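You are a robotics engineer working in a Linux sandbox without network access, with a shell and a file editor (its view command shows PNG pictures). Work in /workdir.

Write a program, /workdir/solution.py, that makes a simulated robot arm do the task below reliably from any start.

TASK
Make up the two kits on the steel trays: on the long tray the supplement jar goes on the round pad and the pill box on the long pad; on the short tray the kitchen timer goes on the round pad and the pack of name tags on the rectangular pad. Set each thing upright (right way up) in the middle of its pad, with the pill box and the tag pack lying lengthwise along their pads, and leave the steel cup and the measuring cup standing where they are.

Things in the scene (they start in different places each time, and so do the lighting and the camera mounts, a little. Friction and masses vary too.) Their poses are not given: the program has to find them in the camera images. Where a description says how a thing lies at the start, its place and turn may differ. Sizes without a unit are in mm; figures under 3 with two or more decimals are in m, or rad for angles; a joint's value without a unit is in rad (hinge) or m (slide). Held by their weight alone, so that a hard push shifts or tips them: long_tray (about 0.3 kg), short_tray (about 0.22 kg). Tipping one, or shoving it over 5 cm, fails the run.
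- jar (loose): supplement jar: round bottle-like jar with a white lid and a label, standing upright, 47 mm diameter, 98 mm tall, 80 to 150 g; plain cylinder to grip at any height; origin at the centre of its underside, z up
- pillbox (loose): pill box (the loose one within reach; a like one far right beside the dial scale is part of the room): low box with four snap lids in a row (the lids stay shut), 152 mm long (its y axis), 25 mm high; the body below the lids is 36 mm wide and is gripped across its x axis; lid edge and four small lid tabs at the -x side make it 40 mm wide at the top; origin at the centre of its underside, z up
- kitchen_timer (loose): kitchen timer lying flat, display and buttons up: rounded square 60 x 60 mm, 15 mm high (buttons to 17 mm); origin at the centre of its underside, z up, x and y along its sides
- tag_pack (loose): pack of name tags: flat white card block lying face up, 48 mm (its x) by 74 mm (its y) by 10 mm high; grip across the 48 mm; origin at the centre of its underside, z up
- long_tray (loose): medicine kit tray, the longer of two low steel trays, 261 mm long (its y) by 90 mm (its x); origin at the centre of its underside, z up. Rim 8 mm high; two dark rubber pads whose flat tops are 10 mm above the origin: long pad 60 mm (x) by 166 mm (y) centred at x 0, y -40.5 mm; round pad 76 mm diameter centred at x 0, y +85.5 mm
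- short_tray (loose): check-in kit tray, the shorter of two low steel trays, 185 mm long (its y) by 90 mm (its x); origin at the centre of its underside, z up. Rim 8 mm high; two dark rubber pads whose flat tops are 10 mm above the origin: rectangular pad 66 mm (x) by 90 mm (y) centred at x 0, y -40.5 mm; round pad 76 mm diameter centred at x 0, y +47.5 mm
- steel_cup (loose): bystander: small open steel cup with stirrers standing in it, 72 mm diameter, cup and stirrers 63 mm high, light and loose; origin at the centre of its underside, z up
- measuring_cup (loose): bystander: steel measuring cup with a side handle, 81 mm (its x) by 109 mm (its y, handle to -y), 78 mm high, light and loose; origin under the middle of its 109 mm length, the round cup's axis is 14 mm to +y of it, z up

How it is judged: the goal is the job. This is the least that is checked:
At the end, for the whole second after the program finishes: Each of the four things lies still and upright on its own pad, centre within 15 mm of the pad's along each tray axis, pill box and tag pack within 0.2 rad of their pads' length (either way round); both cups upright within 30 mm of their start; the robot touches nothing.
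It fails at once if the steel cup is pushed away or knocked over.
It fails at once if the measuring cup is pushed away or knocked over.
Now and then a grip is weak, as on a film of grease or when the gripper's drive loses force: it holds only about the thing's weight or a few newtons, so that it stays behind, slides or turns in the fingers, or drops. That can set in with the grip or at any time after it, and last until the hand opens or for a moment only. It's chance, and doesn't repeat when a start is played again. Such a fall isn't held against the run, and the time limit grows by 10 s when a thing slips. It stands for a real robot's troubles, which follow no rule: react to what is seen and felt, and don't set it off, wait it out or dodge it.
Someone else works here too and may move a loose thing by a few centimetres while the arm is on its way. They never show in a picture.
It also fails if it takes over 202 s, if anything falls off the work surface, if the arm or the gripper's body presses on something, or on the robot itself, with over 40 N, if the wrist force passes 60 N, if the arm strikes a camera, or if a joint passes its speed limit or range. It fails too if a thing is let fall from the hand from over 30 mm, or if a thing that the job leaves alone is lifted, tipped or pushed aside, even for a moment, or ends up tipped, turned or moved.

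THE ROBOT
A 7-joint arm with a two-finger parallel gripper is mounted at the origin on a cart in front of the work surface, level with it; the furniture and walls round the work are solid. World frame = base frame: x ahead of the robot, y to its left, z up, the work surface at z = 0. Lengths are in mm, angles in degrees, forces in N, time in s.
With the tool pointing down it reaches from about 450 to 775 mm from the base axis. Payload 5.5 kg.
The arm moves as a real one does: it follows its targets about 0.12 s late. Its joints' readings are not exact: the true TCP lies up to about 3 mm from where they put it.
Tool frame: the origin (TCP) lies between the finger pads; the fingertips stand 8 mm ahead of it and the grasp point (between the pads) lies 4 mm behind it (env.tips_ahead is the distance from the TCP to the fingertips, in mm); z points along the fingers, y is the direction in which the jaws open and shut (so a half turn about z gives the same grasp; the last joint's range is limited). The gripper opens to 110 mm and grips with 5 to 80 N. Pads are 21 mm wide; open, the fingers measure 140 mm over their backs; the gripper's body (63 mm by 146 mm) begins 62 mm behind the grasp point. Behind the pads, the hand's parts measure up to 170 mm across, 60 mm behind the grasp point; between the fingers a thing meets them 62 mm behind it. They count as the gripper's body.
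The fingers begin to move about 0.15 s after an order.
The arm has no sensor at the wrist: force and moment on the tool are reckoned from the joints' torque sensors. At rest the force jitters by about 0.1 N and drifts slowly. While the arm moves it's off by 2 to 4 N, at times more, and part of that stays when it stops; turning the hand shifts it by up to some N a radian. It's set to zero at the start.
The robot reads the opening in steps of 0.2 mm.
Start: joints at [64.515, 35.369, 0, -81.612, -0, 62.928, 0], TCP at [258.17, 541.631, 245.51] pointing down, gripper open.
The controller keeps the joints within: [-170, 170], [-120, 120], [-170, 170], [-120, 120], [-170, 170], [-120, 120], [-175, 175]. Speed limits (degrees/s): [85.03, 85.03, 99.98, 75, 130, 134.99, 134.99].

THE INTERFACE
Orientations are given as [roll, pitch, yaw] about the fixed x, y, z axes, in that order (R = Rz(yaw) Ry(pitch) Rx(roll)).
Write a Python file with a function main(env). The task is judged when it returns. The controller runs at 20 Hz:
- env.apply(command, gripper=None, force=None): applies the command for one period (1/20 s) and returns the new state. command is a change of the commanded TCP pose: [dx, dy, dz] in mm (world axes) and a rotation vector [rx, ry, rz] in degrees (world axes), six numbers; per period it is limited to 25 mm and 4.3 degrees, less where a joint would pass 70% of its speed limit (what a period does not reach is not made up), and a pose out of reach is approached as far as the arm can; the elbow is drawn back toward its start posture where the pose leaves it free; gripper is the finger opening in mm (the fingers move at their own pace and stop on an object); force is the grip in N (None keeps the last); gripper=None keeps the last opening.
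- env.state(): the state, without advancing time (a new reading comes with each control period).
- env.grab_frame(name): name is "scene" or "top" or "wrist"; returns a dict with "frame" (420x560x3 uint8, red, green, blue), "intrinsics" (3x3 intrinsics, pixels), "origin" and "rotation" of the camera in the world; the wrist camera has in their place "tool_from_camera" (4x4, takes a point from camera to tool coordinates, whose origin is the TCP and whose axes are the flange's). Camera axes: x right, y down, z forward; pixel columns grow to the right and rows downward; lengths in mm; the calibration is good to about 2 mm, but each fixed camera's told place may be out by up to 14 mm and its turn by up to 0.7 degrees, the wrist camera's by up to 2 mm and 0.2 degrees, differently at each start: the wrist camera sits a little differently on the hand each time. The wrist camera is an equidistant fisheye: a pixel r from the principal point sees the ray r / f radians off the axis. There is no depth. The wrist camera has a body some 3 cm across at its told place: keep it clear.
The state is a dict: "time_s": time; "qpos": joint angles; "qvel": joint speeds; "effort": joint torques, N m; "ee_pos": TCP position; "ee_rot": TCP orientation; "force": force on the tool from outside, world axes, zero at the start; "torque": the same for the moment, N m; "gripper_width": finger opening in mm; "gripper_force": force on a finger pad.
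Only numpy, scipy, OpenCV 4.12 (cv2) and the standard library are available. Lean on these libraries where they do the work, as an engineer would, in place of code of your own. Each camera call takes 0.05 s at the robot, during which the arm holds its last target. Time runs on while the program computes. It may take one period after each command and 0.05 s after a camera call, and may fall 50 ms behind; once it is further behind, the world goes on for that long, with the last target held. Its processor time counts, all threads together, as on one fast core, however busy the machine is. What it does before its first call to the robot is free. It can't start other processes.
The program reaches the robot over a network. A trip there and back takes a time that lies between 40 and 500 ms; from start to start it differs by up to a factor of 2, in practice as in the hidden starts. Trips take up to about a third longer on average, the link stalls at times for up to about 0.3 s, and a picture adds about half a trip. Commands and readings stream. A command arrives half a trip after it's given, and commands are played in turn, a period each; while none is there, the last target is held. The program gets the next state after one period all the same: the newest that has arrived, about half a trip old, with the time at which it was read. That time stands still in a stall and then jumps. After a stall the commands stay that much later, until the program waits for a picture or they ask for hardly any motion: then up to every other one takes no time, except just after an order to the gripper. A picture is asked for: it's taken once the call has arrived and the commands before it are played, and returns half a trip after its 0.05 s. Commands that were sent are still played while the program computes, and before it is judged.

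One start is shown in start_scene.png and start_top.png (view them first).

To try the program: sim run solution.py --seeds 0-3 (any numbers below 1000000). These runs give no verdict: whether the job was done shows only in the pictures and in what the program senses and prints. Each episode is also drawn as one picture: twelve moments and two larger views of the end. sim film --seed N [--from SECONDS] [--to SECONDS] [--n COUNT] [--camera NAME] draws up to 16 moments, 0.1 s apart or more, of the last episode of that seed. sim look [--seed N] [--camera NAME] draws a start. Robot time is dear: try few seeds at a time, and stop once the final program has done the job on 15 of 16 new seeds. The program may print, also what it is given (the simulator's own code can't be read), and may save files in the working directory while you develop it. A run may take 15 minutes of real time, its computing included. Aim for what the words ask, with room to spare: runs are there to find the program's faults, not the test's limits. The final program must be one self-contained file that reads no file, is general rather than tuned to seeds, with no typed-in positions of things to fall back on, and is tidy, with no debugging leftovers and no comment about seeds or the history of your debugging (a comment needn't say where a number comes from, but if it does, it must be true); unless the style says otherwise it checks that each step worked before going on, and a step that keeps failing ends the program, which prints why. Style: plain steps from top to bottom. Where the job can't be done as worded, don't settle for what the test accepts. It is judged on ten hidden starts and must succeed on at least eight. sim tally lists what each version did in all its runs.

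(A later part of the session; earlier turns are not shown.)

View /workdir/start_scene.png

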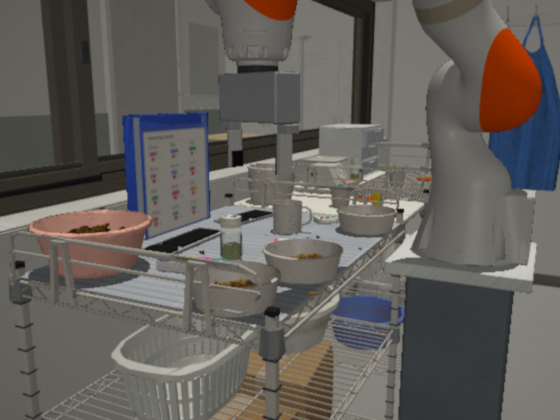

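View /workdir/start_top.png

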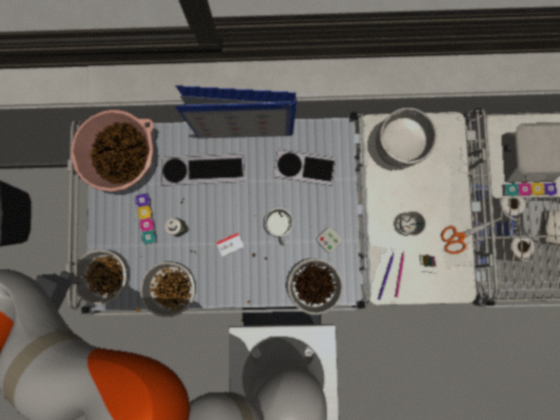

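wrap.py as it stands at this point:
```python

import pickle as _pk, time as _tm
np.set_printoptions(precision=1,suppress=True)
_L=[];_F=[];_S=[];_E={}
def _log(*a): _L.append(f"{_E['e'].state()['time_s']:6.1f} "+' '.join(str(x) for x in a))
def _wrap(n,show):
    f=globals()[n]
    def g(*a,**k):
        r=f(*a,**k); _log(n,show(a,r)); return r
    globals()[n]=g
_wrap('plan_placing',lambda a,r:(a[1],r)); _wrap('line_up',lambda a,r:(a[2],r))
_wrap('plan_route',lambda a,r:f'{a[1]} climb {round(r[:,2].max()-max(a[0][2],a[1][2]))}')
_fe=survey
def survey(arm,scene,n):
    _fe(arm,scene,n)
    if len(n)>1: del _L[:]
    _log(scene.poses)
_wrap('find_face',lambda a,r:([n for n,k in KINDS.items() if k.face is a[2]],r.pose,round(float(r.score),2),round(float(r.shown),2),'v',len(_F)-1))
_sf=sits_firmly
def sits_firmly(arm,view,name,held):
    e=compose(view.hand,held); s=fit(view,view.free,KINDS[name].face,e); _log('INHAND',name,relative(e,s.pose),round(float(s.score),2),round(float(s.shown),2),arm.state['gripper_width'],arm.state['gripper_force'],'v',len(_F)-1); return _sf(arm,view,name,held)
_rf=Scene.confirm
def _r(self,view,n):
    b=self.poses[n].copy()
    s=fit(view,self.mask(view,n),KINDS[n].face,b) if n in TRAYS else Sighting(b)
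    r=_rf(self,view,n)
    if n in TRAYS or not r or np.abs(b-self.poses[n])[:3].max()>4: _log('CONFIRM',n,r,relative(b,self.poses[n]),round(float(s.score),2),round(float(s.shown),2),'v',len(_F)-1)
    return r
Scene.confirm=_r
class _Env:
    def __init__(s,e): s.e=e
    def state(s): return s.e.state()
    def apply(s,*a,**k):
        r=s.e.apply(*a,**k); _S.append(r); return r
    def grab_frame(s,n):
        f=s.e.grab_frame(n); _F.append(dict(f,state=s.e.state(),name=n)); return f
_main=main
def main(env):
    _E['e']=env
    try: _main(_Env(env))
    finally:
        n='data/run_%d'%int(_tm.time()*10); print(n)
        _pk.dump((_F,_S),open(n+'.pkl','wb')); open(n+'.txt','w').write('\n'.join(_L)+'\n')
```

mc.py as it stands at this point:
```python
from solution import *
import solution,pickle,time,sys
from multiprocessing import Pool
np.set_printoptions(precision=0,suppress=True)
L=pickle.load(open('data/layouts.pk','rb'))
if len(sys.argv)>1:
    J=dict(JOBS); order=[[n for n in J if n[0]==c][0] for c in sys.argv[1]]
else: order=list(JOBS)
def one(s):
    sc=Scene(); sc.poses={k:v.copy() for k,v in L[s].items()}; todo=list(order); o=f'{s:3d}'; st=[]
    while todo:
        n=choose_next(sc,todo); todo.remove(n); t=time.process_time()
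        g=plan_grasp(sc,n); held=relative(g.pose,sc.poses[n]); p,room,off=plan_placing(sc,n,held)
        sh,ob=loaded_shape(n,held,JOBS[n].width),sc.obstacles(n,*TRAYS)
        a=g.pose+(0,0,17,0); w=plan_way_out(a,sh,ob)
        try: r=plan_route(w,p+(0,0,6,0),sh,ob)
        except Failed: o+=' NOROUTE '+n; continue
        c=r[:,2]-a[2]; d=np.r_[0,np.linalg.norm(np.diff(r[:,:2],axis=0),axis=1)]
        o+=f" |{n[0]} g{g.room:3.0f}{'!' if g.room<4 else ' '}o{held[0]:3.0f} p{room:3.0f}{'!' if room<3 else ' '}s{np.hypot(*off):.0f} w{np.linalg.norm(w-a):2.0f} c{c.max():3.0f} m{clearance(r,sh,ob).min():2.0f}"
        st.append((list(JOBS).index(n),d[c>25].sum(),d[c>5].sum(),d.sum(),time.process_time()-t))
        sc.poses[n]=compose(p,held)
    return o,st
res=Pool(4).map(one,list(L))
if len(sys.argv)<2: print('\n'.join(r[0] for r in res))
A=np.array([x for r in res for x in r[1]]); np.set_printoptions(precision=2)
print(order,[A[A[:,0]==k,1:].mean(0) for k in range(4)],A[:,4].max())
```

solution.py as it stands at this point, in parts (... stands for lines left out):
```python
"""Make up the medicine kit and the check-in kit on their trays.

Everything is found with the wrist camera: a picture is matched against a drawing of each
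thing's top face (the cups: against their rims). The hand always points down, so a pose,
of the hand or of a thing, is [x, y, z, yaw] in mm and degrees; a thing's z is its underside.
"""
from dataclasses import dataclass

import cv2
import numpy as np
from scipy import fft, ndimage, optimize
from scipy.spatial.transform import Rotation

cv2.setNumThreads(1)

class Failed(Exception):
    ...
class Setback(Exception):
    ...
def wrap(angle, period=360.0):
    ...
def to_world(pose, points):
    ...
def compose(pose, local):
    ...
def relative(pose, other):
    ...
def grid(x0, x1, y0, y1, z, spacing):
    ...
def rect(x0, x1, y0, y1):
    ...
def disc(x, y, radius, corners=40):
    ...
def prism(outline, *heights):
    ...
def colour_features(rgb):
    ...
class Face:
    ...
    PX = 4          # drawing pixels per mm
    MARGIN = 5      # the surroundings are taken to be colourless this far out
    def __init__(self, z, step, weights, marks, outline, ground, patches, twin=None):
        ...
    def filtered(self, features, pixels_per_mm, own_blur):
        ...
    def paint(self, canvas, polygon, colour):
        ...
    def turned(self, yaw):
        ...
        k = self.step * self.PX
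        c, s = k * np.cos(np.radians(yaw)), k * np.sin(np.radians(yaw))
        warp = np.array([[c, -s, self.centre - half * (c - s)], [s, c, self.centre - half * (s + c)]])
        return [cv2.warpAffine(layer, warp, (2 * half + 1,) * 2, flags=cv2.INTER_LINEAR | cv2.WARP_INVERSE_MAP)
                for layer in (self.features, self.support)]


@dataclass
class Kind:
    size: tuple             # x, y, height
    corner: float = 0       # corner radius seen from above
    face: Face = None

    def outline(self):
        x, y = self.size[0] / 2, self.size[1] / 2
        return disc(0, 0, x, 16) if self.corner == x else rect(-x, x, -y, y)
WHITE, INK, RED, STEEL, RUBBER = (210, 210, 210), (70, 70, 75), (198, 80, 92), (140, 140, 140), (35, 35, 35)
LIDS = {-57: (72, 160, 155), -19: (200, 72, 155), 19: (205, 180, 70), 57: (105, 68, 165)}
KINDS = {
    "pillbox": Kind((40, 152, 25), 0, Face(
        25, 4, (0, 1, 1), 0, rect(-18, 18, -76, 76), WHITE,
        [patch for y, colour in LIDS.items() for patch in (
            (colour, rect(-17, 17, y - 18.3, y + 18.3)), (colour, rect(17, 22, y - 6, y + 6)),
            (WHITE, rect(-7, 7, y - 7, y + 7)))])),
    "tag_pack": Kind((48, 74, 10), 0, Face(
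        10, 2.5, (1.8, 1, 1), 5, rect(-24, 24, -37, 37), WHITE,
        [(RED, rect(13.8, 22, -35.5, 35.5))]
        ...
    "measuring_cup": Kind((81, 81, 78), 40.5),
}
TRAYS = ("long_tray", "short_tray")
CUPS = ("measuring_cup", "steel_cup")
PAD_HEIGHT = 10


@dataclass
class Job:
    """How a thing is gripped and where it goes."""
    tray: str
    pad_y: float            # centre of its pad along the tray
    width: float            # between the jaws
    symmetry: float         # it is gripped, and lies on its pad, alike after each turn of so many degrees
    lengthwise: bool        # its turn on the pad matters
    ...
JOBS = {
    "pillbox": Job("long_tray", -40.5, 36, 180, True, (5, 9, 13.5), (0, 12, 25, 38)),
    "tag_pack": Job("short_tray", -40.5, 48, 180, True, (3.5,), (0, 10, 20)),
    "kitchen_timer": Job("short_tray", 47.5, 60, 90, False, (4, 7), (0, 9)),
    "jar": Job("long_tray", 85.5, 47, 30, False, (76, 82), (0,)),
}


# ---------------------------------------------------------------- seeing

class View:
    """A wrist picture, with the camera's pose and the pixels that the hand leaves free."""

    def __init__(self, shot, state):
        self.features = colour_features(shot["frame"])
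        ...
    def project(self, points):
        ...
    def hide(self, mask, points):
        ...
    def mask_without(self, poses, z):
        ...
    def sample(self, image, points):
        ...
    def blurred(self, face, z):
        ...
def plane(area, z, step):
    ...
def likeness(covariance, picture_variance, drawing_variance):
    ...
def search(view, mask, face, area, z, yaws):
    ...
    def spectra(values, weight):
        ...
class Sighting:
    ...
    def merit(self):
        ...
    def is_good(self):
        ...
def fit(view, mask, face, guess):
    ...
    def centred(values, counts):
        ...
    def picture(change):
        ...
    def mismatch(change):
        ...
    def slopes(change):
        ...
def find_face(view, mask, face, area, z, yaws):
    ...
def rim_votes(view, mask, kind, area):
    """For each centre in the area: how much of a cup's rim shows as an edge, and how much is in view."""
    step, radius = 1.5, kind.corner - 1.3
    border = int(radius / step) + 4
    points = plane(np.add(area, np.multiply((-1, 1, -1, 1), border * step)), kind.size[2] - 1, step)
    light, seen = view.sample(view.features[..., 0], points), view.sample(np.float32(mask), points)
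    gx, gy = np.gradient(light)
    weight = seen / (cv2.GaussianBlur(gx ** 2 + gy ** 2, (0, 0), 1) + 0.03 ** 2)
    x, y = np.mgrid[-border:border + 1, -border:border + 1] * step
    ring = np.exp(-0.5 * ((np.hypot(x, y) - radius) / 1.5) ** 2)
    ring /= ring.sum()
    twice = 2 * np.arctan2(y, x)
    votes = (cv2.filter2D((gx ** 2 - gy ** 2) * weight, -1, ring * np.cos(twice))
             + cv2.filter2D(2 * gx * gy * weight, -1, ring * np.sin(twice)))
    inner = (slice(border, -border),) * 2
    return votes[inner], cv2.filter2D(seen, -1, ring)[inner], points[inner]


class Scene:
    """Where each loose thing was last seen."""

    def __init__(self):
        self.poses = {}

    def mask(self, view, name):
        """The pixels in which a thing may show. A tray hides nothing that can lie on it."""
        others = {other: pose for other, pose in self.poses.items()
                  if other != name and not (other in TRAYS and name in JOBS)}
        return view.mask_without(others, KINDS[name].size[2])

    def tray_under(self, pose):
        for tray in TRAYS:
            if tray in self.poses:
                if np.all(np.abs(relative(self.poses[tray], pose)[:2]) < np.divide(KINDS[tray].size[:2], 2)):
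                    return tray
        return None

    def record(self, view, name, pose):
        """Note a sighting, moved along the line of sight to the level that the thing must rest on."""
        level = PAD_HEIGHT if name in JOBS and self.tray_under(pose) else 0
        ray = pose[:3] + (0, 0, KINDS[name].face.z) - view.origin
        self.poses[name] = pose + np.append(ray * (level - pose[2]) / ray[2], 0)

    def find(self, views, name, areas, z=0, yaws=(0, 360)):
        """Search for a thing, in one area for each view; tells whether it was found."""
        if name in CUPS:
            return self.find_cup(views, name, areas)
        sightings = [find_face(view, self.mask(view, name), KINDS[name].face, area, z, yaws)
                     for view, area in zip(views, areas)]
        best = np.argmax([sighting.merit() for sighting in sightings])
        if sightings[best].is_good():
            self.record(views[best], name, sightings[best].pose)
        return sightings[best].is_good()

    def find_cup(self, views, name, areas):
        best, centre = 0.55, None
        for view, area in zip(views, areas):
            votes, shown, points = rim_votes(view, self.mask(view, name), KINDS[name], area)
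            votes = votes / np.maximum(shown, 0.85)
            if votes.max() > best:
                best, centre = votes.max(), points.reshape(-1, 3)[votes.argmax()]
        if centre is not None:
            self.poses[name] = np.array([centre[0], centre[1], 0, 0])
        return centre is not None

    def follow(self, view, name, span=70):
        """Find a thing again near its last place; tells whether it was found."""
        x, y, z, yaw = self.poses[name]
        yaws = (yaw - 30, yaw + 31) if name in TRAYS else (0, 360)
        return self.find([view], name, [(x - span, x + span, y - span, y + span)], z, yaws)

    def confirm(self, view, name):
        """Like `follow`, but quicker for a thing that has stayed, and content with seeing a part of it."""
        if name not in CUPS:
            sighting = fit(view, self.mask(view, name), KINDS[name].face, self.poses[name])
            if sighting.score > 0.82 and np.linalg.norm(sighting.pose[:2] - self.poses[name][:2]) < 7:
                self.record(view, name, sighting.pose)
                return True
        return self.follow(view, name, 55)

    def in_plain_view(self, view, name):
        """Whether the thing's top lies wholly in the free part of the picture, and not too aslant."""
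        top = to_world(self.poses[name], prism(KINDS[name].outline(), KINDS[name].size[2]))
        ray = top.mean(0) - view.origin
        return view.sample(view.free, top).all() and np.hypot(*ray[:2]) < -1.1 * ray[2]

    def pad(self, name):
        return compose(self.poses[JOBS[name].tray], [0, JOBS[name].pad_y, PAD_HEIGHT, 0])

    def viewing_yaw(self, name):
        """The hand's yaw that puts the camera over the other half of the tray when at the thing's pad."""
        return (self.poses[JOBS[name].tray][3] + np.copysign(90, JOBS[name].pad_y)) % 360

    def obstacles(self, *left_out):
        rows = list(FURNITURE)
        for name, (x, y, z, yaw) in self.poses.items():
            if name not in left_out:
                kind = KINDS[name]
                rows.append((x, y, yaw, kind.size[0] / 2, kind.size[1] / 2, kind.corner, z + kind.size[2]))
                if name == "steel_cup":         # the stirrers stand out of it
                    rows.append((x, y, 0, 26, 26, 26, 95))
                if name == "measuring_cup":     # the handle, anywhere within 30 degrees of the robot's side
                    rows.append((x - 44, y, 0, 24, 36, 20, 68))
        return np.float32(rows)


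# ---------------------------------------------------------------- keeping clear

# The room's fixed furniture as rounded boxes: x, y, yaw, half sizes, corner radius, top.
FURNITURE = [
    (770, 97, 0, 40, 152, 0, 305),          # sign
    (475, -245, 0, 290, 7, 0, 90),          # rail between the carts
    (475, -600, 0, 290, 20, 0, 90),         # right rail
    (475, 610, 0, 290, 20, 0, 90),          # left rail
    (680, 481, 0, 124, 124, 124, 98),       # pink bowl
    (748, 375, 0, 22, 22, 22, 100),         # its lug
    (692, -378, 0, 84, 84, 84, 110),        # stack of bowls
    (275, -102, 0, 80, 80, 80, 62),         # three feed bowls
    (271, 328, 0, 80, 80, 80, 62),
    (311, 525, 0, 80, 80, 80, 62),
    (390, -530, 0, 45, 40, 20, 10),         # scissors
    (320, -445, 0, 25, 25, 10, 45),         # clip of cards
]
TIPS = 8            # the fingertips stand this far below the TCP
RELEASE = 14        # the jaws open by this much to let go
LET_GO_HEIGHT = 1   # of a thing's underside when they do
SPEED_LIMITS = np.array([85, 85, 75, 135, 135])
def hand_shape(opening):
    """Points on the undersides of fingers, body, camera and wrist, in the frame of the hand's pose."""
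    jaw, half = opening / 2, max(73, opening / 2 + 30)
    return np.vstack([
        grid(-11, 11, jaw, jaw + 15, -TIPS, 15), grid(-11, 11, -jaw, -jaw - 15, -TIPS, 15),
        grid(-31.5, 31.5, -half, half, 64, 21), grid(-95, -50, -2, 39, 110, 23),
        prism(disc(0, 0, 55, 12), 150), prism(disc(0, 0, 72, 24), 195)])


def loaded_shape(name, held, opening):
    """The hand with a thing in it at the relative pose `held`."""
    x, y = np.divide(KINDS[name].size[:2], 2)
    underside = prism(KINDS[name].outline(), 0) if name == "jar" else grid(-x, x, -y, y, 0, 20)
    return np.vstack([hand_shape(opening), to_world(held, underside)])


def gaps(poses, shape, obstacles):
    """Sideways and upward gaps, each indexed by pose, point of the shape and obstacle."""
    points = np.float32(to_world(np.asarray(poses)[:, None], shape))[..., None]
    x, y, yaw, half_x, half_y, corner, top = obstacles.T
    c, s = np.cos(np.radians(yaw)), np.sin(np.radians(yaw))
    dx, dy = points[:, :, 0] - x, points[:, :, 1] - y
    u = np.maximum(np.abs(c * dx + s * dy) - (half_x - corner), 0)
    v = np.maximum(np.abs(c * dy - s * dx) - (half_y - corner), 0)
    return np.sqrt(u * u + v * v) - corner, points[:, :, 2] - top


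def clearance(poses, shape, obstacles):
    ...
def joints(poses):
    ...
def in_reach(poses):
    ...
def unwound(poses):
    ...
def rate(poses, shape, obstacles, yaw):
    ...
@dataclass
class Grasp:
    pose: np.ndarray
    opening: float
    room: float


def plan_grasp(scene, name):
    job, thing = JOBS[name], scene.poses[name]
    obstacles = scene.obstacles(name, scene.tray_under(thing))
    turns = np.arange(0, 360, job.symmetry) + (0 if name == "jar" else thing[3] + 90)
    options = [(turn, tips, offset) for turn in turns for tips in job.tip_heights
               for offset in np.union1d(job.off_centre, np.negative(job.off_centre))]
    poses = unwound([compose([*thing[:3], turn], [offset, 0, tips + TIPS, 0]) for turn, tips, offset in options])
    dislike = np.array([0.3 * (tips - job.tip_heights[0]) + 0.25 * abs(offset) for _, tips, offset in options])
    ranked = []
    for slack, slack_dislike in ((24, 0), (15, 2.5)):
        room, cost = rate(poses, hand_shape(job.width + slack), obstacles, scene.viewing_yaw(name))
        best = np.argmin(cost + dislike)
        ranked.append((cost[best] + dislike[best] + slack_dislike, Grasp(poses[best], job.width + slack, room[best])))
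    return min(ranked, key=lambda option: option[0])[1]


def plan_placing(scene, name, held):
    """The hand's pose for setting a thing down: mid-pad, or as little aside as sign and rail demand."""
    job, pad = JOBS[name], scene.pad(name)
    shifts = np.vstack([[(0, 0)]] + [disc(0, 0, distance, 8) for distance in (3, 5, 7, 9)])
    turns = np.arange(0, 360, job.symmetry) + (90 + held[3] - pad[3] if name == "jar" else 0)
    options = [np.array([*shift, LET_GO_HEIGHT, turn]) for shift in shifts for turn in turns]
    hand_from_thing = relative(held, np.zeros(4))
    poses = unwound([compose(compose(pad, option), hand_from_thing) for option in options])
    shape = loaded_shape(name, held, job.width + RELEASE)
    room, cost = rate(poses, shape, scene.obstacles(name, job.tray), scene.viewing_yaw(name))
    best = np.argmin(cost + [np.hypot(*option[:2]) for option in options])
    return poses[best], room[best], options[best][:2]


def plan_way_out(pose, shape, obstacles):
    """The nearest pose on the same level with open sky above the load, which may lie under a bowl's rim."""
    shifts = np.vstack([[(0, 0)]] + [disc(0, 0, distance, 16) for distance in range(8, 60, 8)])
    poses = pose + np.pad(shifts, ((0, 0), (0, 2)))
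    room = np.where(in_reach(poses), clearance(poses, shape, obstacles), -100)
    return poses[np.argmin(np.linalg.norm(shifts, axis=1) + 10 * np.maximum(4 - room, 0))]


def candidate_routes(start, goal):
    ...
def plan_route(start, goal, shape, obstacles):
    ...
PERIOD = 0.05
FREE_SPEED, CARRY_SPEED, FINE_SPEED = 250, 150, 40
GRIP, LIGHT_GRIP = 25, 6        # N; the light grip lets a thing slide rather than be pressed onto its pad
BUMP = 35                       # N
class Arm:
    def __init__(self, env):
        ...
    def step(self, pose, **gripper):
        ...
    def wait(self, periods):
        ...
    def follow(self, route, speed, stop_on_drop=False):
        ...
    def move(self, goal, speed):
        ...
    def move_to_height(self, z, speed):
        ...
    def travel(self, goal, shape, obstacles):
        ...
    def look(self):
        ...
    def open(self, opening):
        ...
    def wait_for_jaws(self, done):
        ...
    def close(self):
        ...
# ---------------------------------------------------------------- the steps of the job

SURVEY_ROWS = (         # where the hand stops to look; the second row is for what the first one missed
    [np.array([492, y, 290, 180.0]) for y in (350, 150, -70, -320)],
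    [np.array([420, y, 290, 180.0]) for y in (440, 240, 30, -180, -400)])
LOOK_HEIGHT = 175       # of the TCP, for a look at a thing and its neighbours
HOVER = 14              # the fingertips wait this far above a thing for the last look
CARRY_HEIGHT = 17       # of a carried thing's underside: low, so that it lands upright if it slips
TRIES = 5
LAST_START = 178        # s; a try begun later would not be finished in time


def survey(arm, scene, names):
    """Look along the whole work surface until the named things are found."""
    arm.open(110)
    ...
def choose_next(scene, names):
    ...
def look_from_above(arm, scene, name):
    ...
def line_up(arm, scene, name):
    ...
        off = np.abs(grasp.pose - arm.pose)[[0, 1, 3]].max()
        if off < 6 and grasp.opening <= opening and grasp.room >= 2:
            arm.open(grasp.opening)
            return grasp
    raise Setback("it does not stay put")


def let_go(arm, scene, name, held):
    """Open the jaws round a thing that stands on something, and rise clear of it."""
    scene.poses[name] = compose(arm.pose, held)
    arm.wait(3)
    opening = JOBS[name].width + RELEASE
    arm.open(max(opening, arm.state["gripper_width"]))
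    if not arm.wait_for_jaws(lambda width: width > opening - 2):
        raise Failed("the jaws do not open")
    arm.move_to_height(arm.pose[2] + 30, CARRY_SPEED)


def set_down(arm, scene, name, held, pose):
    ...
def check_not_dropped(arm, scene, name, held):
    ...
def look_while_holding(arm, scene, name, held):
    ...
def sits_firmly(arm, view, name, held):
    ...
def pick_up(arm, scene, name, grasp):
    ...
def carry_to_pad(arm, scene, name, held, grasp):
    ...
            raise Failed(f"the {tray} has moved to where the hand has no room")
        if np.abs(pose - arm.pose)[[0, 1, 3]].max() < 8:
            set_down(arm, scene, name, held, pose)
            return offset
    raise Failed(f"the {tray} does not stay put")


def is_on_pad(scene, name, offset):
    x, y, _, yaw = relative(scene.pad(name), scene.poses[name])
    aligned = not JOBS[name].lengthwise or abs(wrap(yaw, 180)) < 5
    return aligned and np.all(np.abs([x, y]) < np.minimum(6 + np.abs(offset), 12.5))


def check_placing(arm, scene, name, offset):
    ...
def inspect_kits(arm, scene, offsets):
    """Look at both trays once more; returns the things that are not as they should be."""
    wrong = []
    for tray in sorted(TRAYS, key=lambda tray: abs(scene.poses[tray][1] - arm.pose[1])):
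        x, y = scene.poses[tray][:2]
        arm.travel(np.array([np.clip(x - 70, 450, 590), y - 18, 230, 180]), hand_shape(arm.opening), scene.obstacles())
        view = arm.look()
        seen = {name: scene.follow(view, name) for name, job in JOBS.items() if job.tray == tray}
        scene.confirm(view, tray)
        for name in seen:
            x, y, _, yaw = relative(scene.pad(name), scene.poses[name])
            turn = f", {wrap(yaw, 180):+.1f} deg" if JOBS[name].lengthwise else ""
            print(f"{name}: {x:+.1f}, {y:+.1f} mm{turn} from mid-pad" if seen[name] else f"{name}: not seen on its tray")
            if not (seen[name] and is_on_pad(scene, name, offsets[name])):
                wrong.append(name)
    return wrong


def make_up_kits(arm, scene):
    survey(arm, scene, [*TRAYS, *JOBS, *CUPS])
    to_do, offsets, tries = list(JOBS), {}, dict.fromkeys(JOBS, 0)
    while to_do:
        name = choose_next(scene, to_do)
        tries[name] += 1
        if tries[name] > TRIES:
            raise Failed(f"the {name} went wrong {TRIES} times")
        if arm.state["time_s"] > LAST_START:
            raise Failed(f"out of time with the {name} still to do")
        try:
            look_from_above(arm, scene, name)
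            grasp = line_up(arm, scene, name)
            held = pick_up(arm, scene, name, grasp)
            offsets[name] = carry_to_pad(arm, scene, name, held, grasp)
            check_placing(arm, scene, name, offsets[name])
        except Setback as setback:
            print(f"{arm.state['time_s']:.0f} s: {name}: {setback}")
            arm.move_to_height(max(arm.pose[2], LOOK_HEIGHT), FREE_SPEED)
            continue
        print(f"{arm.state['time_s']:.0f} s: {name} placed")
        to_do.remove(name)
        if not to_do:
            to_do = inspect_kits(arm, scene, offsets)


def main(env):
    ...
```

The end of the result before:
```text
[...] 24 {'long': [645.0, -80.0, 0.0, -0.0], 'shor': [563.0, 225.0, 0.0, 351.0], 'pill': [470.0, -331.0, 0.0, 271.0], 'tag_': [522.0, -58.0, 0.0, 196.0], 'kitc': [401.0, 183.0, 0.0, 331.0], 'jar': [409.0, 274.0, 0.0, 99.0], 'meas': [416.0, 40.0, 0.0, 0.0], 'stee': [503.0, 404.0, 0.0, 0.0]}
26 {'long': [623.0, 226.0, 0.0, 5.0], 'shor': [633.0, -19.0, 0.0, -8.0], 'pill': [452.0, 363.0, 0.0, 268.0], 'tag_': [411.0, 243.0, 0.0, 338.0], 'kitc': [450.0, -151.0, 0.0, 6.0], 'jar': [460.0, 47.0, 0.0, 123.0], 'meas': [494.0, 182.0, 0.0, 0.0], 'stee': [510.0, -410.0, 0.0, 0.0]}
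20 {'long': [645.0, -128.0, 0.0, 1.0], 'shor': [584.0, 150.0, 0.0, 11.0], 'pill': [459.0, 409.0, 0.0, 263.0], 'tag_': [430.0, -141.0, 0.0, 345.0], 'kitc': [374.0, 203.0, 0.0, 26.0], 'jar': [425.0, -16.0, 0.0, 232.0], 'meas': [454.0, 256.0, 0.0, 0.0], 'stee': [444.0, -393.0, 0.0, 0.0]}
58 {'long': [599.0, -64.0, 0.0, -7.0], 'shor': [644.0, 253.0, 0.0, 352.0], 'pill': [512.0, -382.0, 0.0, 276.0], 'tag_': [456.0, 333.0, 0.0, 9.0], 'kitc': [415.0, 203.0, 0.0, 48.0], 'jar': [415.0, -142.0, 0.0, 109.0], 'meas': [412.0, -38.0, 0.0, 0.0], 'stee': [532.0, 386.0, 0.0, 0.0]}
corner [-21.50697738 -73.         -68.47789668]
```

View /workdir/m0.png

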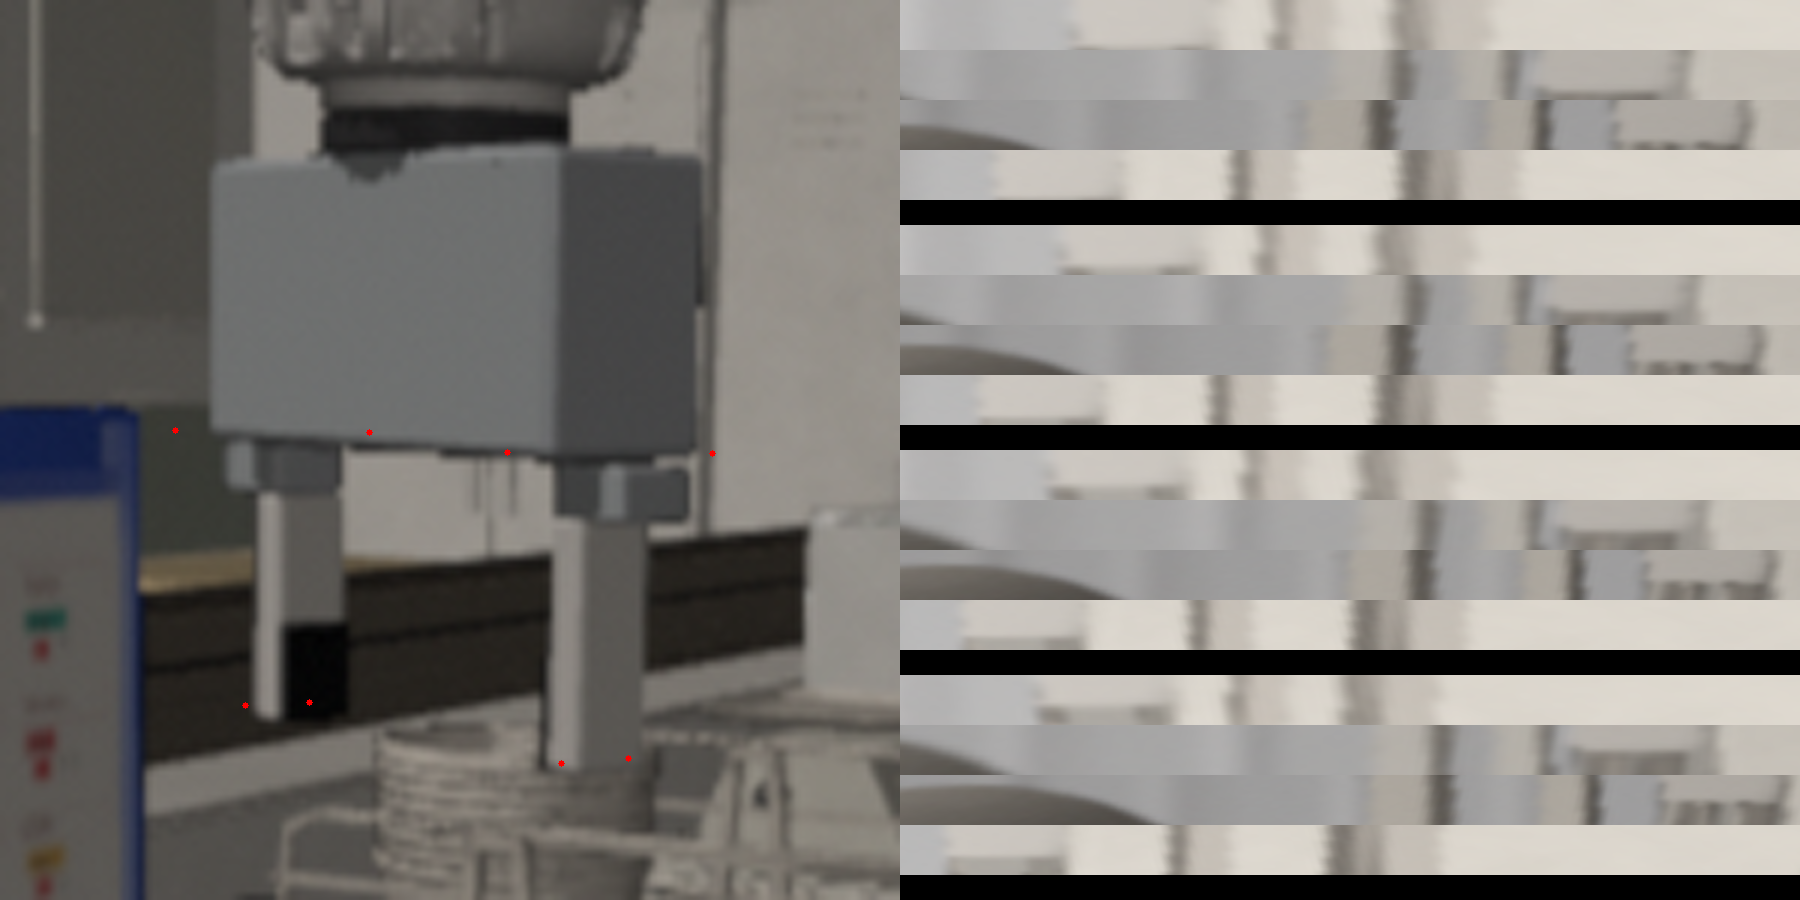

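```bash
cd /workdir; python3 - <<'E'
s=open('solution.py').read()
def R(a,b):
    global s
    assert s.count(a)==1,(s.count(a),a); s=s.replace(a,b)
i=s.index("@dataclass\nclass Job"); j=s.index("# ---------------------------------------------------------------- seeing")
s=s[:i]+'''@dataclass
class Job:
    """Where a thing goes and how it may be gripped."""
    tray: str
    pad_y: float            # centre of its pad along the tray
    symmetry: float         # it lies on its pad alike after each turn of so many degrees
    grips: dict             # the hand's turn from the thing's x axis -> width between the jaws
    tip_heights: tuple      # of the fingertips above its underside, best first
    off_centre: tuple       # how far from its middle it may be gripped

    def is_lengthwise(self):
        return self.symmetry == 180


JOBS = {                    # in the preferred order
    "tag_pack": Job("short_tray", -40.5, 180, {90: 48, 270: 48, 0: 74, 180: 74}, (3.5,), (0, 10, 20)),
    "kitchen_timer": Job("short_tray", 47.5, 90, dict.fromkeys(range(0, 360, 90), 60), (4, 7), (0, 9)),
    "jar": Job("long_tray", 85.5, 30, dict.fromkeys(range(0, 360, 20), 46), (85,), (0,)),
    "pillbox": Job("long_tray", -40.5, 180, {90: 36, 270: 36}, (12, 15, 19), (0, 12, 25, 38)),
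}


'''+s[j:]
R("    (475, -245, 0, 290, 7, 0, 90),          # rail between the carts\n","    (475, -250, 0, 290, 4, 0, 90),          # rail between the carts\n    (628, -246, 0, 35, 7, 0, 90),           # its two brackets\n    (322, -246, 0, 35, 7, 0, 90),\n")
R('''    """Points on the undersides of fingers, body, camera and wrist, in the frame of the hand's pose."""
    jaw, half = opening / 2, max(73, opening / 2 + 30)
    return np.vstack([
        grid(-11, 11, jaw, jaw + 15, -TIPS, 15), grid(-11, 11, -jaw, -jaw - 15, -TIPS, 15),
        grid(-31.5, 31.5, -half, half, 64, 21), grid(-95, -50, -2, 39, 110, 23),
        prism(disc(0, 0, 55, 12), 150), prism(disc(0, 0, 72, 24), 195)])
''','''    """Points on the undersides of the hand's parts, in the frame of the hand's pose."""
    jaw = opening / 2
    finger = np.vstack([grid(-11, 11, jaw, jaw + 15, -TIPS, 15), grid(-13, 13, jaw + 15, jaw + 30, 52, 15)])
    body, camera = grid(-31.5, 31.5, -73, 73, 66, 21), grid(-95, -50, -2, 39, 110, 23)
    wrist = np.vstack([prism(disc(0, 0, 55, 12), 150), prism(disc(0, 0, 72, 24), 195)])
    return np.vstack([finger, finger * (1, -1, 1), body, camera, wrist])
''')
R('''def loaded_shape(name, held, opening):
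    """The hand with a thing in it at the relative pose `held`."""
    x, y = np.divide(KINDS[name].size[:2], 2)
    underside = prism(KINDS[name].outline(), 0) if name == "jar" else grid(-x, x, -y, y, 0, 20)
    return np.vstack([hand_shape(opening), to_world(held, underside)])
''','''@dataclass
class Grasp:
    name: str
    pose: np.ndarray        # of the hand
    held: np.ndarray        # the thing's pose relative to the hand
    width: float
    opening: float          # of the jaws on the way down
    room: float             # clearance round the hand

    def shape(self, opening):
        """The hand with the thing in it."""
        kind = KINDS[self.name]
        x, y = np.divide(kind.size[:2], 2)
        underside = prism(kind.outline(), 0) if kind.corner == x else grid(-x, x, -y, y, 0, 20)
        return np.vstack([hand_shape(opening), to_world(self.held, underside)])

    def carrying_height(self):
        """The TCP's height for carrying: just over the pads, so that a thing that slips lands upright."""
        depth = KINDS[self.name].size[2] + self.held[2] + TIPS
        return PAD_HEIGHT + max(depth - 4, 5.5) - self.held[2]
''')
R('''    u = np.maximum(np.abs(c * dx + s * dy) - (half_x - corner), 0)
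    v = np.maximum(np.abs(c * dy - s * dx) - (half_y - corner), 0)
    return np.sqrt(u * u + v * v) - corner, points[:, :, 2] - top
''','''    u, v = np.abs(c * dx + s * dy) - (half_x - corner), np.abs(c * dy - s * dx) - (half_y - corner)
    side = np.where((u > 0) & (v > 0), np.sqrt(u * u + v * v), np.maximum(u, v)) - corner
    return side, points[:, :, 2] - top
''')
i=s.index("@dataclass\nclass Grasp:\n    pose"); j=s.index("def plan_way_out")
s=s[:i]+'''def plan_grasp(scene, name):
    """The grip with room round the hand that is otherwise narrowest, most central and deepest."""
    job, thing = JOBS[name], scene.poses[name]
    obstacles = scene.obstacles(name, scene.tray_under(thing))
    offsets = np.union1d(job.off_centre, np.negative(job.off_centre))
    ranked = []
    for (turn, width), (slack, squeeze) in product(job.grips.items(), ((24, 0), (15, 2.5))):
        options = np.array([(offset, 0, tips + TIPS, 0) for tips in job.tip_heights for offset in offsets])
        poses = unwound([compose(thing + (0, 0, 0, turn), option) for option in options])
        room, cost = rate(poses, hand_shape(width + slack), obstacles, scene.viewing_yaw(name))
        cost += 0.25 * np.abs(options[:, 0]) + 0.5 * options[:, 2] + 0.6 * width + squeeze
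        best = np.argmin(cost)
        grasp = Grasp(name, poses[best], relative(poses[best], thing), width, width + slack, room[best])
        ranked.append((cost[best], grasp))
    return min(ranked, key=lambda option: option[0])[1]


def plan_placing(scene, grasp):
    """The hand's pose for setting a thing down: mid-pad, or as little aside as sign and rail demand."""
    job, pad = JOBS[grasp.name], scene.pad(grasp.name)
    shifts = np.vstack([[(0, 0)]] + [disc(0, 0, distance, 8) for distance in (3, 5, 7, 9, 11)])
    turns = np.arange(0, 360, job.symmetry) + (grasp.held[3] - pad[3] if grasp.name == "jar" else 0)
    options = np.array([(*shift, LET_GO_HEIGHT, turn) for shift in shifts for turn in turns])
    hand_from_thing = relative(grasp.held, np.zeros(4))
    poses = unwound([compose(compose(pad, option), hand_from_thing) for option in options])
    obstacles = scene.obstacles(grasp.name, job.tray)
    room, cost = rate(poses, grasp.shape(grasp.width + RELEASE), obstacles, scene.viewing_yaw(grasp.name))
    aside = np.linalg.norm(options[:, :2], axis=1)
    best = np.argmin(cost + aside + 0.15 * aside ** 2)
    return poses[best], room[best], options[best, :2]


'''+s[j:]
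R("from dataclasses import dataclass\n","from dataclasses import dataclass\nfrom itertools import product\n")
R("CARRY_HEIGHT = 17       # of a carried thing's underside: low, so that it lands upright if it slips\n","")
i=s.index("def let_go"); j=s.index("def is_on_pad")
s=s[:i]+'''def let_go(arm, scene, grasp):
    """Open the jaws round a thing that stands on something, and rise clear of it."""
    scene.poses[grasp.name] = compose(arm.pose, grasp.held)
    arm.wait(3)
    opening = min(max(grasp.width, arm.state["gripper_width"]) + RELEASE, 110)
    arm.open(opening)
    if not arm.wait_for_jaws(lambda width: width > opening - 2):
        raise Failed("the jaws do not open")
    arm.move_to_height(arm.pose[2] + 30, CARRY_SPEED)


def set_down(arm, scene, grasp, pose):
    arm.move(np.array([*pose[:2], arm.pose[2], pose[3]]), FINE_SPEED)
    check_not_dropped(arm, scene, grasp)
    arm.step(arm.pose, gripper=0, force=LIGHT_GRIP)
    arm.move(pose, FINE_SPEED / 2)
    let_go(arm, scene, grasp)


def put_back(arm, scene, grasp, why):
    set_down(arm, scene, grasp, grasp.pose + (0, 0, LET_GO_HEIGHT, 0))
    raise Setback(why)


def check_not_dropped(arm, scene, grasp):
    """If the jaws have closed on nothing, note where the thing fell and give up this try."""
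    if arm.dropped_at is not None:
        scene.poses[grasp.name] = compose(arm.dropped_at, grasp.held) * (1, 1, 0, 1)
        arm.held_width = arm.dropped_at = None
        raise Setback("it slipped out of the fingers")


def look_while_holding(arm, scene, grasp):
    check_not_dropped(arm, scene, grasp)
    view = arm.look()
    arm.wait(1)
    check_not_dropped(arm, scene, grasp)
    scene.poses[grasp.name] = compose(view.hand, grasp.held)
    return view


def pick_up(arm, scene, grasp):
    """Grip the thing, lift it to carrying height, and see that it came along and sits firmly."""
    arm.move(np.array([*grasp.pose[:2], arm.pose[2], grasp.pose[3]]), FINE_SPEED)
    arm.move(grasp.pose, 2 * FINE_SPEED)
    width = arm.close()
    if abs(width - grasp.width) > 5:
        let_go(arm, scene, grasp)
        raise Setback(f"the jaws stopped at {width:.0f} mm instead of {grasp.width} mm")
    arm.held_width = width
    arm.move_to_height(grasp.carrying_height(), FINE_SPEED)
    view = look_while_holding(arm, scene, grasp)
    expected = scene.poses[grasp.name]
    sighting = fit(view, view.free, KINDS[grasp.name].face, expected)
    if sighting.score < 0.65 or np.linalg.norm(sighting.pose[:2] - expected[:2]) > 4.5:
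        put_back(arm, scene, grasp, "it shifted in the fingers")
    if arm.state["gripper_force"] < GRIP / 2:
        put_back(arm, scene, grasp, "the grip is weak")
    grasp.held = relative(view.hand, sighting.pose)


def carry_to_pad(arm, scene, grasp):
    """Carry the thing to just over its pad and set it down; returns its planned offset from mid-pad."""
    tray = JOBS[grasp.name].tray
    pose, room, offset = plan_placing(scene, grasp)
    if room < 1:
        put_back(arm, scene, grasp, "no room for the hand at its pad")
    shape, obstacles = grasp.shape(grasp.width), scene.obstacles(grasp.name, *TRAYS)
    arm.move(plan_way_out(arm.pose, shape, obstacles), FINE_SPEED)
    for _ in range(3):
        over = np.array([*pose[:2], grasp.carrying_height(), pose[3]])
        arm.travel(over, shape, obstacles)
        if not scene.confirm(look_while_holding(arm, scene, grasp), tray):
            arm.move_to_height(over[2] + 60, CARRY_SPEED)
            scene.follow(look_while_holding(arm, scene, grasp), tray)
            arm.move(over, CARRY_SPEED / 2)
        pose, room, offset = plan_placing(scene, grasp)
        if room < 0:
            raise Failed(f"the {tray} has moved to where the hand has no room")
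        if np.abs(pose - arm.pose)[[0, 1, 3]].max() < 8:
            set_down(arm, scene, grasp, pose)
            return offset
    raise Failed(f"the {tray} does not stay put")


'''+s[j:]
s=s.replace("JOBS[name].lengthwise","JOBS[name].is_lengthwise()")
R("12.5))","13.5))")
R('''            held = pick_up(arm, scene, name, grasp)
            offsets[name] = carry_to_pad(arm, scene, name, held, grasp)
''','''            pick_up(arm, scene, grasp)
            offsets[name] = carry_to_pad(arm, scene, grasp)
''')
R("survey(arm, scene, [*TRAYS, *JOBS, *CUPS])",'survey(arm, scene, [*TRAYS, "pillbox", "jar", "tag_pack", "kitchen_timer", *CUPS])')
R("if sighting.score > 0.82 and","if sighting.score > (0.7 if name in TRAYS else 0.82) and")
open('solution.py','w').write(s)
w=open('wrap.py').read()
i=w.index('_sf=sits'); j=w.index('_rf=Scene')
w=w[:i]+'''_lw=look_while_holding
def look_while_holding(arm,scene,g):
    view=_lw(arm,scene,g); e=scene.poses[g.name]; s=fit(view,view.free,KINDS[g.name].face,e); _log('INHAND',g.name,relative(e,s.pose),round(float(s.score),2),round(float(s.shown),2),round(arm.state['gripper_width'],1),round(arm.state['gripper_force']),'v',len(_F)-1); return view
'''+w[j:]
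w=w.replace("lambda a,r:(a[1],r))","lambda a,r:f'{r[0]} room {r[1]:.0f} {r[2]}')").replace("lambda a,r:(a[2],r))","lambda a,r:f'{r.name} {r.pose} held {r.held} open {r.opening} room {r.room:.0f}')")
open('wrap.py','w').write(w)
m=open('mc.py').read()
m=m.replace("plan_placing(sc,n,held)","plan_placing(sc,g)").replace("loaded_shape(n,held,JOBS[n].width)","g.shape(g.width)").replace("a=g.pose+(0,0,17,0)","a=g.pose.copy(); a[2]=g.carrying_height()").replace("p+(0,0,6,0)","np.r_[p[:2],a[2],p[3]]").replace("o{held[0]:3.0f}","o{held[0]:3.0f},{-held[2]-8:2.0f},{g.width}")
open('mc.py','w').write(m)
E
OMP_NUM_THREADS=1 python3 mc.py
```

```text
  4 |t g 30 o  0, 4,48 p 31 s0 w 0 c  0 m22 |k g 32 o  0, 4,60 p 19 s0 w 0 c  0 m19 |j g 56 o  0,85,46 p 18 s0 w 0 c  0 m18 |p g 49 o  0,12,36 p 18 s0 w 0 c 81 m10
  5 |t g 28 o  0, 4,48 p 51 s0 w 0 c  0 m15 |k g 25 o  0, 4,60 p 21 s0 w 0 c 12 m11 |j g 42 o  0,85,46 p 12 s0 w 0 c 12 m10 |p g 25 o  0,12,36 p 26 s0 w 0 c 81 m10
  8 |t g 24 o  0, 4,48 p 71 s0 w 0 c  0 m20 |k g 51 o  0, 4,60 p 21 s0 w 0 c  0 m21 |j g 23 o  0,85,46 p 36 s0 w 0 c  0 m32 |p g 25 o  0,12,36 p 15 s0 w 0 c 69 m10
  9 |t g 21 o  0, 4,48 p  9 s0 w 0 c  0 m 9 |k g 15 o -9, 4,60 p 21 s0 w 0 c  8 m15 |j g 48 o  0,85,46 p 29 s0 w 0 c  0 m35 |p g 20 o  0,12,36 p 25 s0 w 0 c 81 m10
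 10 |t g 18 o  0, 4,48 p 39 s0 w 0 c 15 m13 |k g 29 o  0, 4,60 p 21 s0 w 0 c  0 m21 |j g 75 o  0,85,46 p 25 s0 w 0 c  0 m25 |p g 32 o  0,12,36 p 27 s0 w 0 c  0 m22
 11 |t g 47 o  0, 4,48 p 17 s0 w 0 c  0 m17 |k g 29 o  0, 4,60 p 21 s0 w 0 c  0 m21 |j g 57 o  0,85,46 p 13 s0 w 0 c  0 m13 |p g 24 o  0,12,36 p 26 s0 w 0 c 81 m10
 12 |t g 15 o-10, 4,48 p 60 s0 w 0 c  0 m15 |k g 60 o  0, 4,60 p 21 s0 w 0 c 12 m10 |j g 51 o  0,85,46 p 34 s0 w 0 c  0 m34 |p g  7 o  0,12,36 p 26 s0 w 0 c 81 m10
 13 |t g 30 o  0, 4,48 p 26 s0 w 0 c  0 m15 |j g 37 o  0,85,46 p 69 s0 w 0 c  0 m28 |k g 48 o  0, 4,60 p 15 s0 w 0 c 22 m10 |p g  8 o  0,12,36 p 27 s0 w 0 c 69 m 6
 14 |t g 24 o  0, 4,48 p 50 s0 w 0 c  0 m20 |k g 32 o  0, 4,60 p 17 s0 w 0 c 12 m10 |j g 41 o  0,85,46 p 74 s0 w 0 c  0 m50 |p g  8 o  0,12,36 p 26 s0 w 0 c 69 m10
 16 |t g 24 o  0, 4,48 p 39 s0 w 0 c  0 m15 |k g 28 o  0, 4,60 p 21 s0 w 0 c  0 m20 |j g 61 o  0,85,46 p 60 s0 w 0 c 12 m15 |p g 37 o  0,12,36 p  2!s7 w 0 c 81 m10
 17 |k g 14 o  0, 4,60 p 40 s0 w 0 c  0 m43 |j g 23 o  0,85,46 p 36 s0 w 0 c  1 m10 |t g  8 o  0, 4,48 p 21 s0 w 0 c  0 m20 |p g  6 o  0,12,36 p 27 s0 w 0 c 69 m10
 18 |t g 22 o  0, 4,48 p 44 s0 w 0 c  0 m23 |k g 16 o  0, 4,60 p 21 s0 w 0 c 12 m10 |j g 45 o  0,85,46 p 46 s0 w 0 c  0 m40 |p g 25 o  0,12,36 p 27 s0 w 0 c 69 m10
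 20 |t g 14 o  0, 4,48 p 60 s0 w 0 c  0 m24 |j g 45 o  0,85,46 p 13 s0 w 0 c  0 m13 |p g 39 o  0,12,36 p  2!s7 w 0 c 28 m 2 |k g  9 o  0, 4,60 p 20 s0 w 8 c 69 m10
 21 |t g 34 o  0, 4,48 p 46 s0 w 0 c  0 m34 |k g 10 o  0, 4,60 p 11 s0 w 0 c  0 m11 |j g 33 o  0,85,46 p 31 s0 w 0 c  0 m31 |p g 33 o  0,12,36 p 26 s0 w 0 c 81 m10
 23 |t g 51 o  0, 4,48 p 35 s0 w 0 c  0 m31 |k g 16 o  0, 4,60 p  5 s7 w 0 c  0 m 5 |j g 75 o  0,85,46 p 17 s0 w 0 c  0 m17 |p g 49 o  0,12,36 p 26 s0 w 0 c  0 m26
 24 |t g 26 o  0, 4,48 p 58 s0 w 0 c  0 m15 |k g 29 o  0, 4,60 p 21 s0 w 0 c 12 m10 |j g 23 o  0,85,46 p 12 s0 w 0 c 12 m12 |p g  4!o  0,12,36 p 26 s0 w 0 c 81 m10
 26 |k g 23 o  0, 4,60 p 14 s0 w 0 c  0 m14 |j g 71 o  0,85,46 p 34 s0 w 0 c  0 m26 |p g 44 o  0,12,36 p 19 s0 w 0 c 69 m10 |t g 10 o  0, 4,74 p  6 s7 w 0 c 72 m 9
 27 |t g 25 o  0, 4,48 p 36 s0 w 0 c  0 m46 |k g 36 o  0, 4,60 p 21 s0 w 0 c 12 m10 |j g 75 o  0,85,46 p  7 s0 w 0 c  0 m 7 |p g  7 o 12,12,36 p 13 s0 w 0 c 57 m10
 28 |t g 12 o  0, 4,48 p 53 s0 w 0 c  0 m31 |k g 41 o  0, 4,60 p 21 s0 w 0 c  0 m19 |j g 33 o  0,85,46 p 19 s0 w 0 c  0 m19 |p g 32 o  0,12,36 p 26 s0 w 0 c  0 m 6
 29 |t g 26 o  0, 4,48 p 10 s0 w 0 c  0 m15 |k g 24 o  0, 4,60 p 18 s0 w 0 c  0 m19 |j g 58 o  0,85,46 p  9 s0 w 0 c  8 m10 |p g 25 o  0,12,36 p 11 s0 w 0 c 81 m10
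 30 |t g 50 o  0, 4,48 p 65 s0 w 0 c  0 m29 |k g 19 o  0, 4,60 p 21 s0 w 0 c  0 m17 |j g 97 o  0,85,46 p 55 s0 w 0 c  0 m40 |p g  6 o 38,15,36 p 26 s0 w 0 c 72 m10
 31 |t g 16 o  0, 4,48 p 74 s0 w 0 c  0 m16 |k g 57 o  0, 4,60 p 21 s0 w 0 c 12 m10 |j g 23 o  0,85,46 p 39 s0 w 0 c  0 m16 |p g 24 o  0,12,36 p 26 s0 w 0 c 81 m10
 32 |t g 18 o  0, 4,48 p 11 s0 w 0 c  0 m11 |j g 75 o  0,85,46 p 51 s0 w 0 c  0 m51 |k g  6 o -9, 4,60 p 21 s0 w 0 c 86 m10 |p g  3!o  0,19,36 p 26 s0 w 0 c 84 m10
 34 |t g 21 o  0, 4,48 p 51 s0 w 0 c  0 m24 |k g 16 o  0, 4,60 p 21 s0 w 0 c 12 m10 |j g 57 o  0,85,46 p 42 s0 w 0 c  0 m42 |p g 34 o  0,12,36 p 26 s0 w 0 c 81 m10
 35 |t g 21 o-10, 4,48 p 58 s0 w 0 c  0 m16 |k g 24 o  0, 4,60 p 11 s0 w 0 c 12 m10 |j g 75 o  0,85,46 p 20 s0 w 0 c  0 m20 |p g 14 o 25,12,36 p  9 s0 w 8 c 69 m 7
 36 |t g 19 o  0, 4,48 p 33 s0 w 0 c  0 m33 |k g 81 o  0, 4,60 p 21 s0 w 0 c  0 m21 |j g 23 o  0,85,46 p 22 s0 w 0 c  0 m22 |p g  8 o 38,12,36 p  6 s5 w 8 c  3 m 5
 37 |t g 15 o  0, 4,48 p 60 s0 w 0 c  0 m19 |k g 27 o  0, 4,60 p 21 s0 w 0 c 12 m11 |j g 51 o  0,85,46 p 67 s0 w 0 c  0 m26 |p g 25 o  0,12,36 p 26 s0 w 0 c 81 m10
 38 |t g 36 o  0, 4,48 p 51 s0 w 0 c  0 m15 |k g 44 o  0, 4,60 p 21 s0 w 0 c  0 m19 |j g 23 o  0,85,46 p 65 s0 w 0 c 19 m10 |p g 43 o  0,12,36 p 27 s0 w 0 c  0 m 9
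 39 |t g 35 o  0, 4,48 p 21 s0 w 0 c  0 m21 |k g 22 o  0, 4,60 p 21 s0 w 0 c 12 m10 |j g 70 o  0,85,46 p 28 s0 w 0 c  0 m28 |p g 45 o  0,12,36 p 26 s0 w 0 c  0 m16
 40 |t g 52 o  0, 4,48 p 25 s0 w 0 c  0 m25 |k g 38 o  0, 4,60 p 21 s0 w 0 c 12 m10 |j g 95 o  0,85,46 p 46 s0 w 0 c  0 m46 |p g 39 o  0,12,36 p 27 s0 w 0 c  0 m16
 41 |t g 30 o  0, 4,48 p 23 s0 w 0 c  0 m23 |k g 16 o  0, 4,60 p  5 s0 w 0 c  0 m 5 |j g 49 o  0,85,46 p 36 s0 w 0 c  0 m24 |p g 24 o  0,12,36 p 27 s0 w 0 c 69 m10
 42 |t g 16 o  0, 4,48 p 55 s0 w 0 c  0 m31 |k g 16 o  0, 4,60 p 21 s0 w 0 c  0 m19 |j g 33 o  0,85,46 p 37 s0 w 0 c  0 m26 |p g 33 o  0,12,36 p 23 s0 w 0 c  0 m23
 43 |t g 24 o  0, 4,48 p 26 s0 w 0 c  0 m26 |j g 75 o  0,85,46 p 65 s0 w 0 c  0 m65 |p g 45 o  0,12,36 p 27 s0 w 0 c 81 m10 |k g  5 o  9, 7,60 p 21 s0 w 0 c  0 m14
 44 |t g 17 o  0, 4,48 p 58 s0 w 0 c  0 m30 |k g 16 o  0, 4,60 p 19 s0 w 0 c  0 m21 |j g 66 o  0,85,46 p 71 s0 w 0 c  0 m71 |p g  8 o  0,12,36 p 24 s0 w 0 c 81 m10
 45 |t g 35 o  0, 4,48 p 21 s0 w 0 c  0 m21 |k g 21 o  0, 4,60 p  5 s3 w 0 c  0 m 5 |j g 23 o  0,85,46 p 55 s0 w 0 c  0 m42 |p g 42 o  0,12,36 p 26 s0 w 0 c 81 m10
 46 |t g 33 o  0, 4,48 p 55 s0 w 0 c  0 m33 |k g 17 o  0, 4,60 p 21 s0 w 0 c  0 m21 |j g 48 o  0,85,46 p 61 s0 w 0 c  0 m24 |p g 27 o  0,12,36 p 27 s0 w 0 c 81 m10
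 48 |t g 26 o  0, 4,48 p 58 s0 w 0 c  0 m26 |k g 16 o  0, 4,60 p 21 s0 w 0 c  0 m19 |j g 37 o  0,85,46 p 47 s0 w 0 c  0 m42 |p g 20 o 25,12,36 p 27 s0 w 0 c  0 m20
 49 |t g 42 o  0, 4,48 p 30 s0 w 0 c  0 m30 |k g 22 o  0, 4,60 p 21 s0 w 0 c  0 m21 |j g 64 o  0,85,46 p 43 s0 w 0 c  0 m21 |p g 30 o  0,12,36 p 27 s0 w 0 c 69 m 9
 50 |t g 44 o  0, 4,48 p 46 s0 w 0 c  0 m44 |k g 20 o  0, 4,60 p 21 s0 w 0 c  8 m10 |j g 36 o  0,85,46 p 51 s0 w 0 c  0 m48 |p g 33 o  0,12,36 p 23 s0 w 0 c 69 m10
 51 |t g 53 o  0, 4,48 p  6 s5 w 0 c  0 m 6 |k g 14 o  0, 4,60 p 21 s0 w 0 c 12 m10 |j g 51 o  0,85,46 p 32 s0 w 0 c  0 m21 |p g  3!o  0,19,36 p 27 s0 w 0 c 84 m10
 53 |t g 42 o  0, 4,48 p 58 s0 w 0 c  0 m40 |k g 20 o  0, 4,60 p 21 s0 w 0 c  0 m20 |j g 23 o  0,85,46 p 17 s0 w 0 c  0 m17 |p g 53 o  0,12,36 p  8 s0 w 0 c100 m 8
 54 |t g 11 o  0, 4,48 p 57 s0 w 0 c  0 m33 |k g 30 o  0, 4,60 p 21 s0 w 0 c 12 m10 |j g 73 o  0,85,46 p 24 s0 w 0 c  0 m24 |p g 39 o  0,12,36 p 22 s0 w 0 c 81 m10
 55 |t g 44 o  0, 4,48 p  7 s0 w 0 c  0 m 7 |k g 32 o  0, 4,60 p 21 s0 w 0 c 12 m10 |j g 23 o  0,85,46 p 33 s0 w 0 c  0 m31 |p g  8 o  0,12,36 p 26 s0 w 0 c 69 m10
 56 |t g 51 o  0, 4,48 p 46 s0 w 0 c  0 m24 |k g 44 o  0, 4,60 p 16 s0 w 0 c  0 m16 |j g 51 o  0,85,46 p 19 s0 w 0 c  0 m19 |p g 30 o  0,12,36 p  5 s0 w 0 c 69 m 5
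 57 |t g 26 o  0, 4,48 p 52 s0 w 0 c  0 m15 |k g 28 o  0, 4,60 p 21 s0 w 0 c  0 m21 |j g 53 o  0,85,46 p 65 s0 w 0 c  0 m26 |p g 29 o  0,12,36 p 19 s0 w 0 c 81 m10
 58 |k g 38 o  0, 4,60 p 15 s0 w 0 c  0 m15 |j g 23 o  0,85,46 p 48 s0 w 0 c  0 m17 |p g 20 o  0,12,36 p 26 s0 w 0 c 81 m10 |t g  5 o-20, 4,48 p 18 s0 w 0 c  0 m 5
 59 |k g 24 o  0, 4,60 p 50 s0 w 0 c  0 m19 |j g 23 o  0,85,46 p 42 s0 w 0 c  0 m37 |p g 10 o-25,12,36 p 26 s0 w 0 c 81 m10 |t g  9 o  0, 4,48 p 21 s0 w 0 c 22 m10
 61 |t g 52 o  0, 4,48 p 28 s0 w 0 c  0 m15 |k g 20 o  0, 4,60 p 21 s0 w 0 c 12 m10 |j g 61 o  0,85,46 p 43 s0 w 0 c  0 m44 |p g 48 o  0,12,36 p 26 s0 w 0 c 69 m10
 62 |t g 44 o  0, 4,48 p 27 s0 w 0 c  0 m27 |j g 68 o  0,85,46 p 43 s0 w 0 c  0 m36 |k g 43 o  0, 4,60 p 21 s0 w 0 c 12 m10 |p g 20 o  0,12,36 p 26 s0 w 0 c 81 m10
 64 |t g 24 o  0, 4,48 p 12 s0 w 0 c  0 m12 |k g 26 o  0, 4,60 p 20 s0 w 0 c  0 m16 |j g 66 o  0,85,46 p 18 s0 w 0 c  0 m18 |p g 46 o  0,12,36 p 25 s0 w 0 c 81 m10
 65 |t g 35 o  0, 4,48 p 23 s0 w 0 c  0 m23 |k g 14 o  0, 4,60 p 18 s0 w 0 c 12 m10 |j g 75 o  0,85,46 p 72 s0 w 0 c  0 m72 |p g 27 o  0,12,36 p 26 s0 w 0 c 81 m10
 68 |t g 13 o  0, 4,48 p 58 s0 w 0 c  0 m46 |k g 30 o  0, 4,60 p 21 s0 w 0 c  0 m19 |j g 88 o  0,85,46 p 47 s0 w 0 c  0 m38 |p g 14 o  0,12,36 p 27 s0 w 0 c 69 m10
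 69 |t g 12 o  0, 4,48 p 36 s0 w 0 c  0 m15 |j g 23 o  0,85,46 p 35 s0 w 0 c  0 m35 |p g 28 o  0,12,36 p 27 s0 w 0 c  0 m24 |k g  8 o  0, 4,60 p 21 s0 w 0 c 12 m10
['tag_pack', 'kitchen_timer', 'jar', 'pillbox'] [array([  2.97,   7.6 , 254.84,   0.07]), array([  6.81,  73.89, 308.45,   0.14]), array([  0.  ,   6.92, 270.28,   0.06]), array([166.53, 227.06, 470.96,   0.33])] 0.456731196
```

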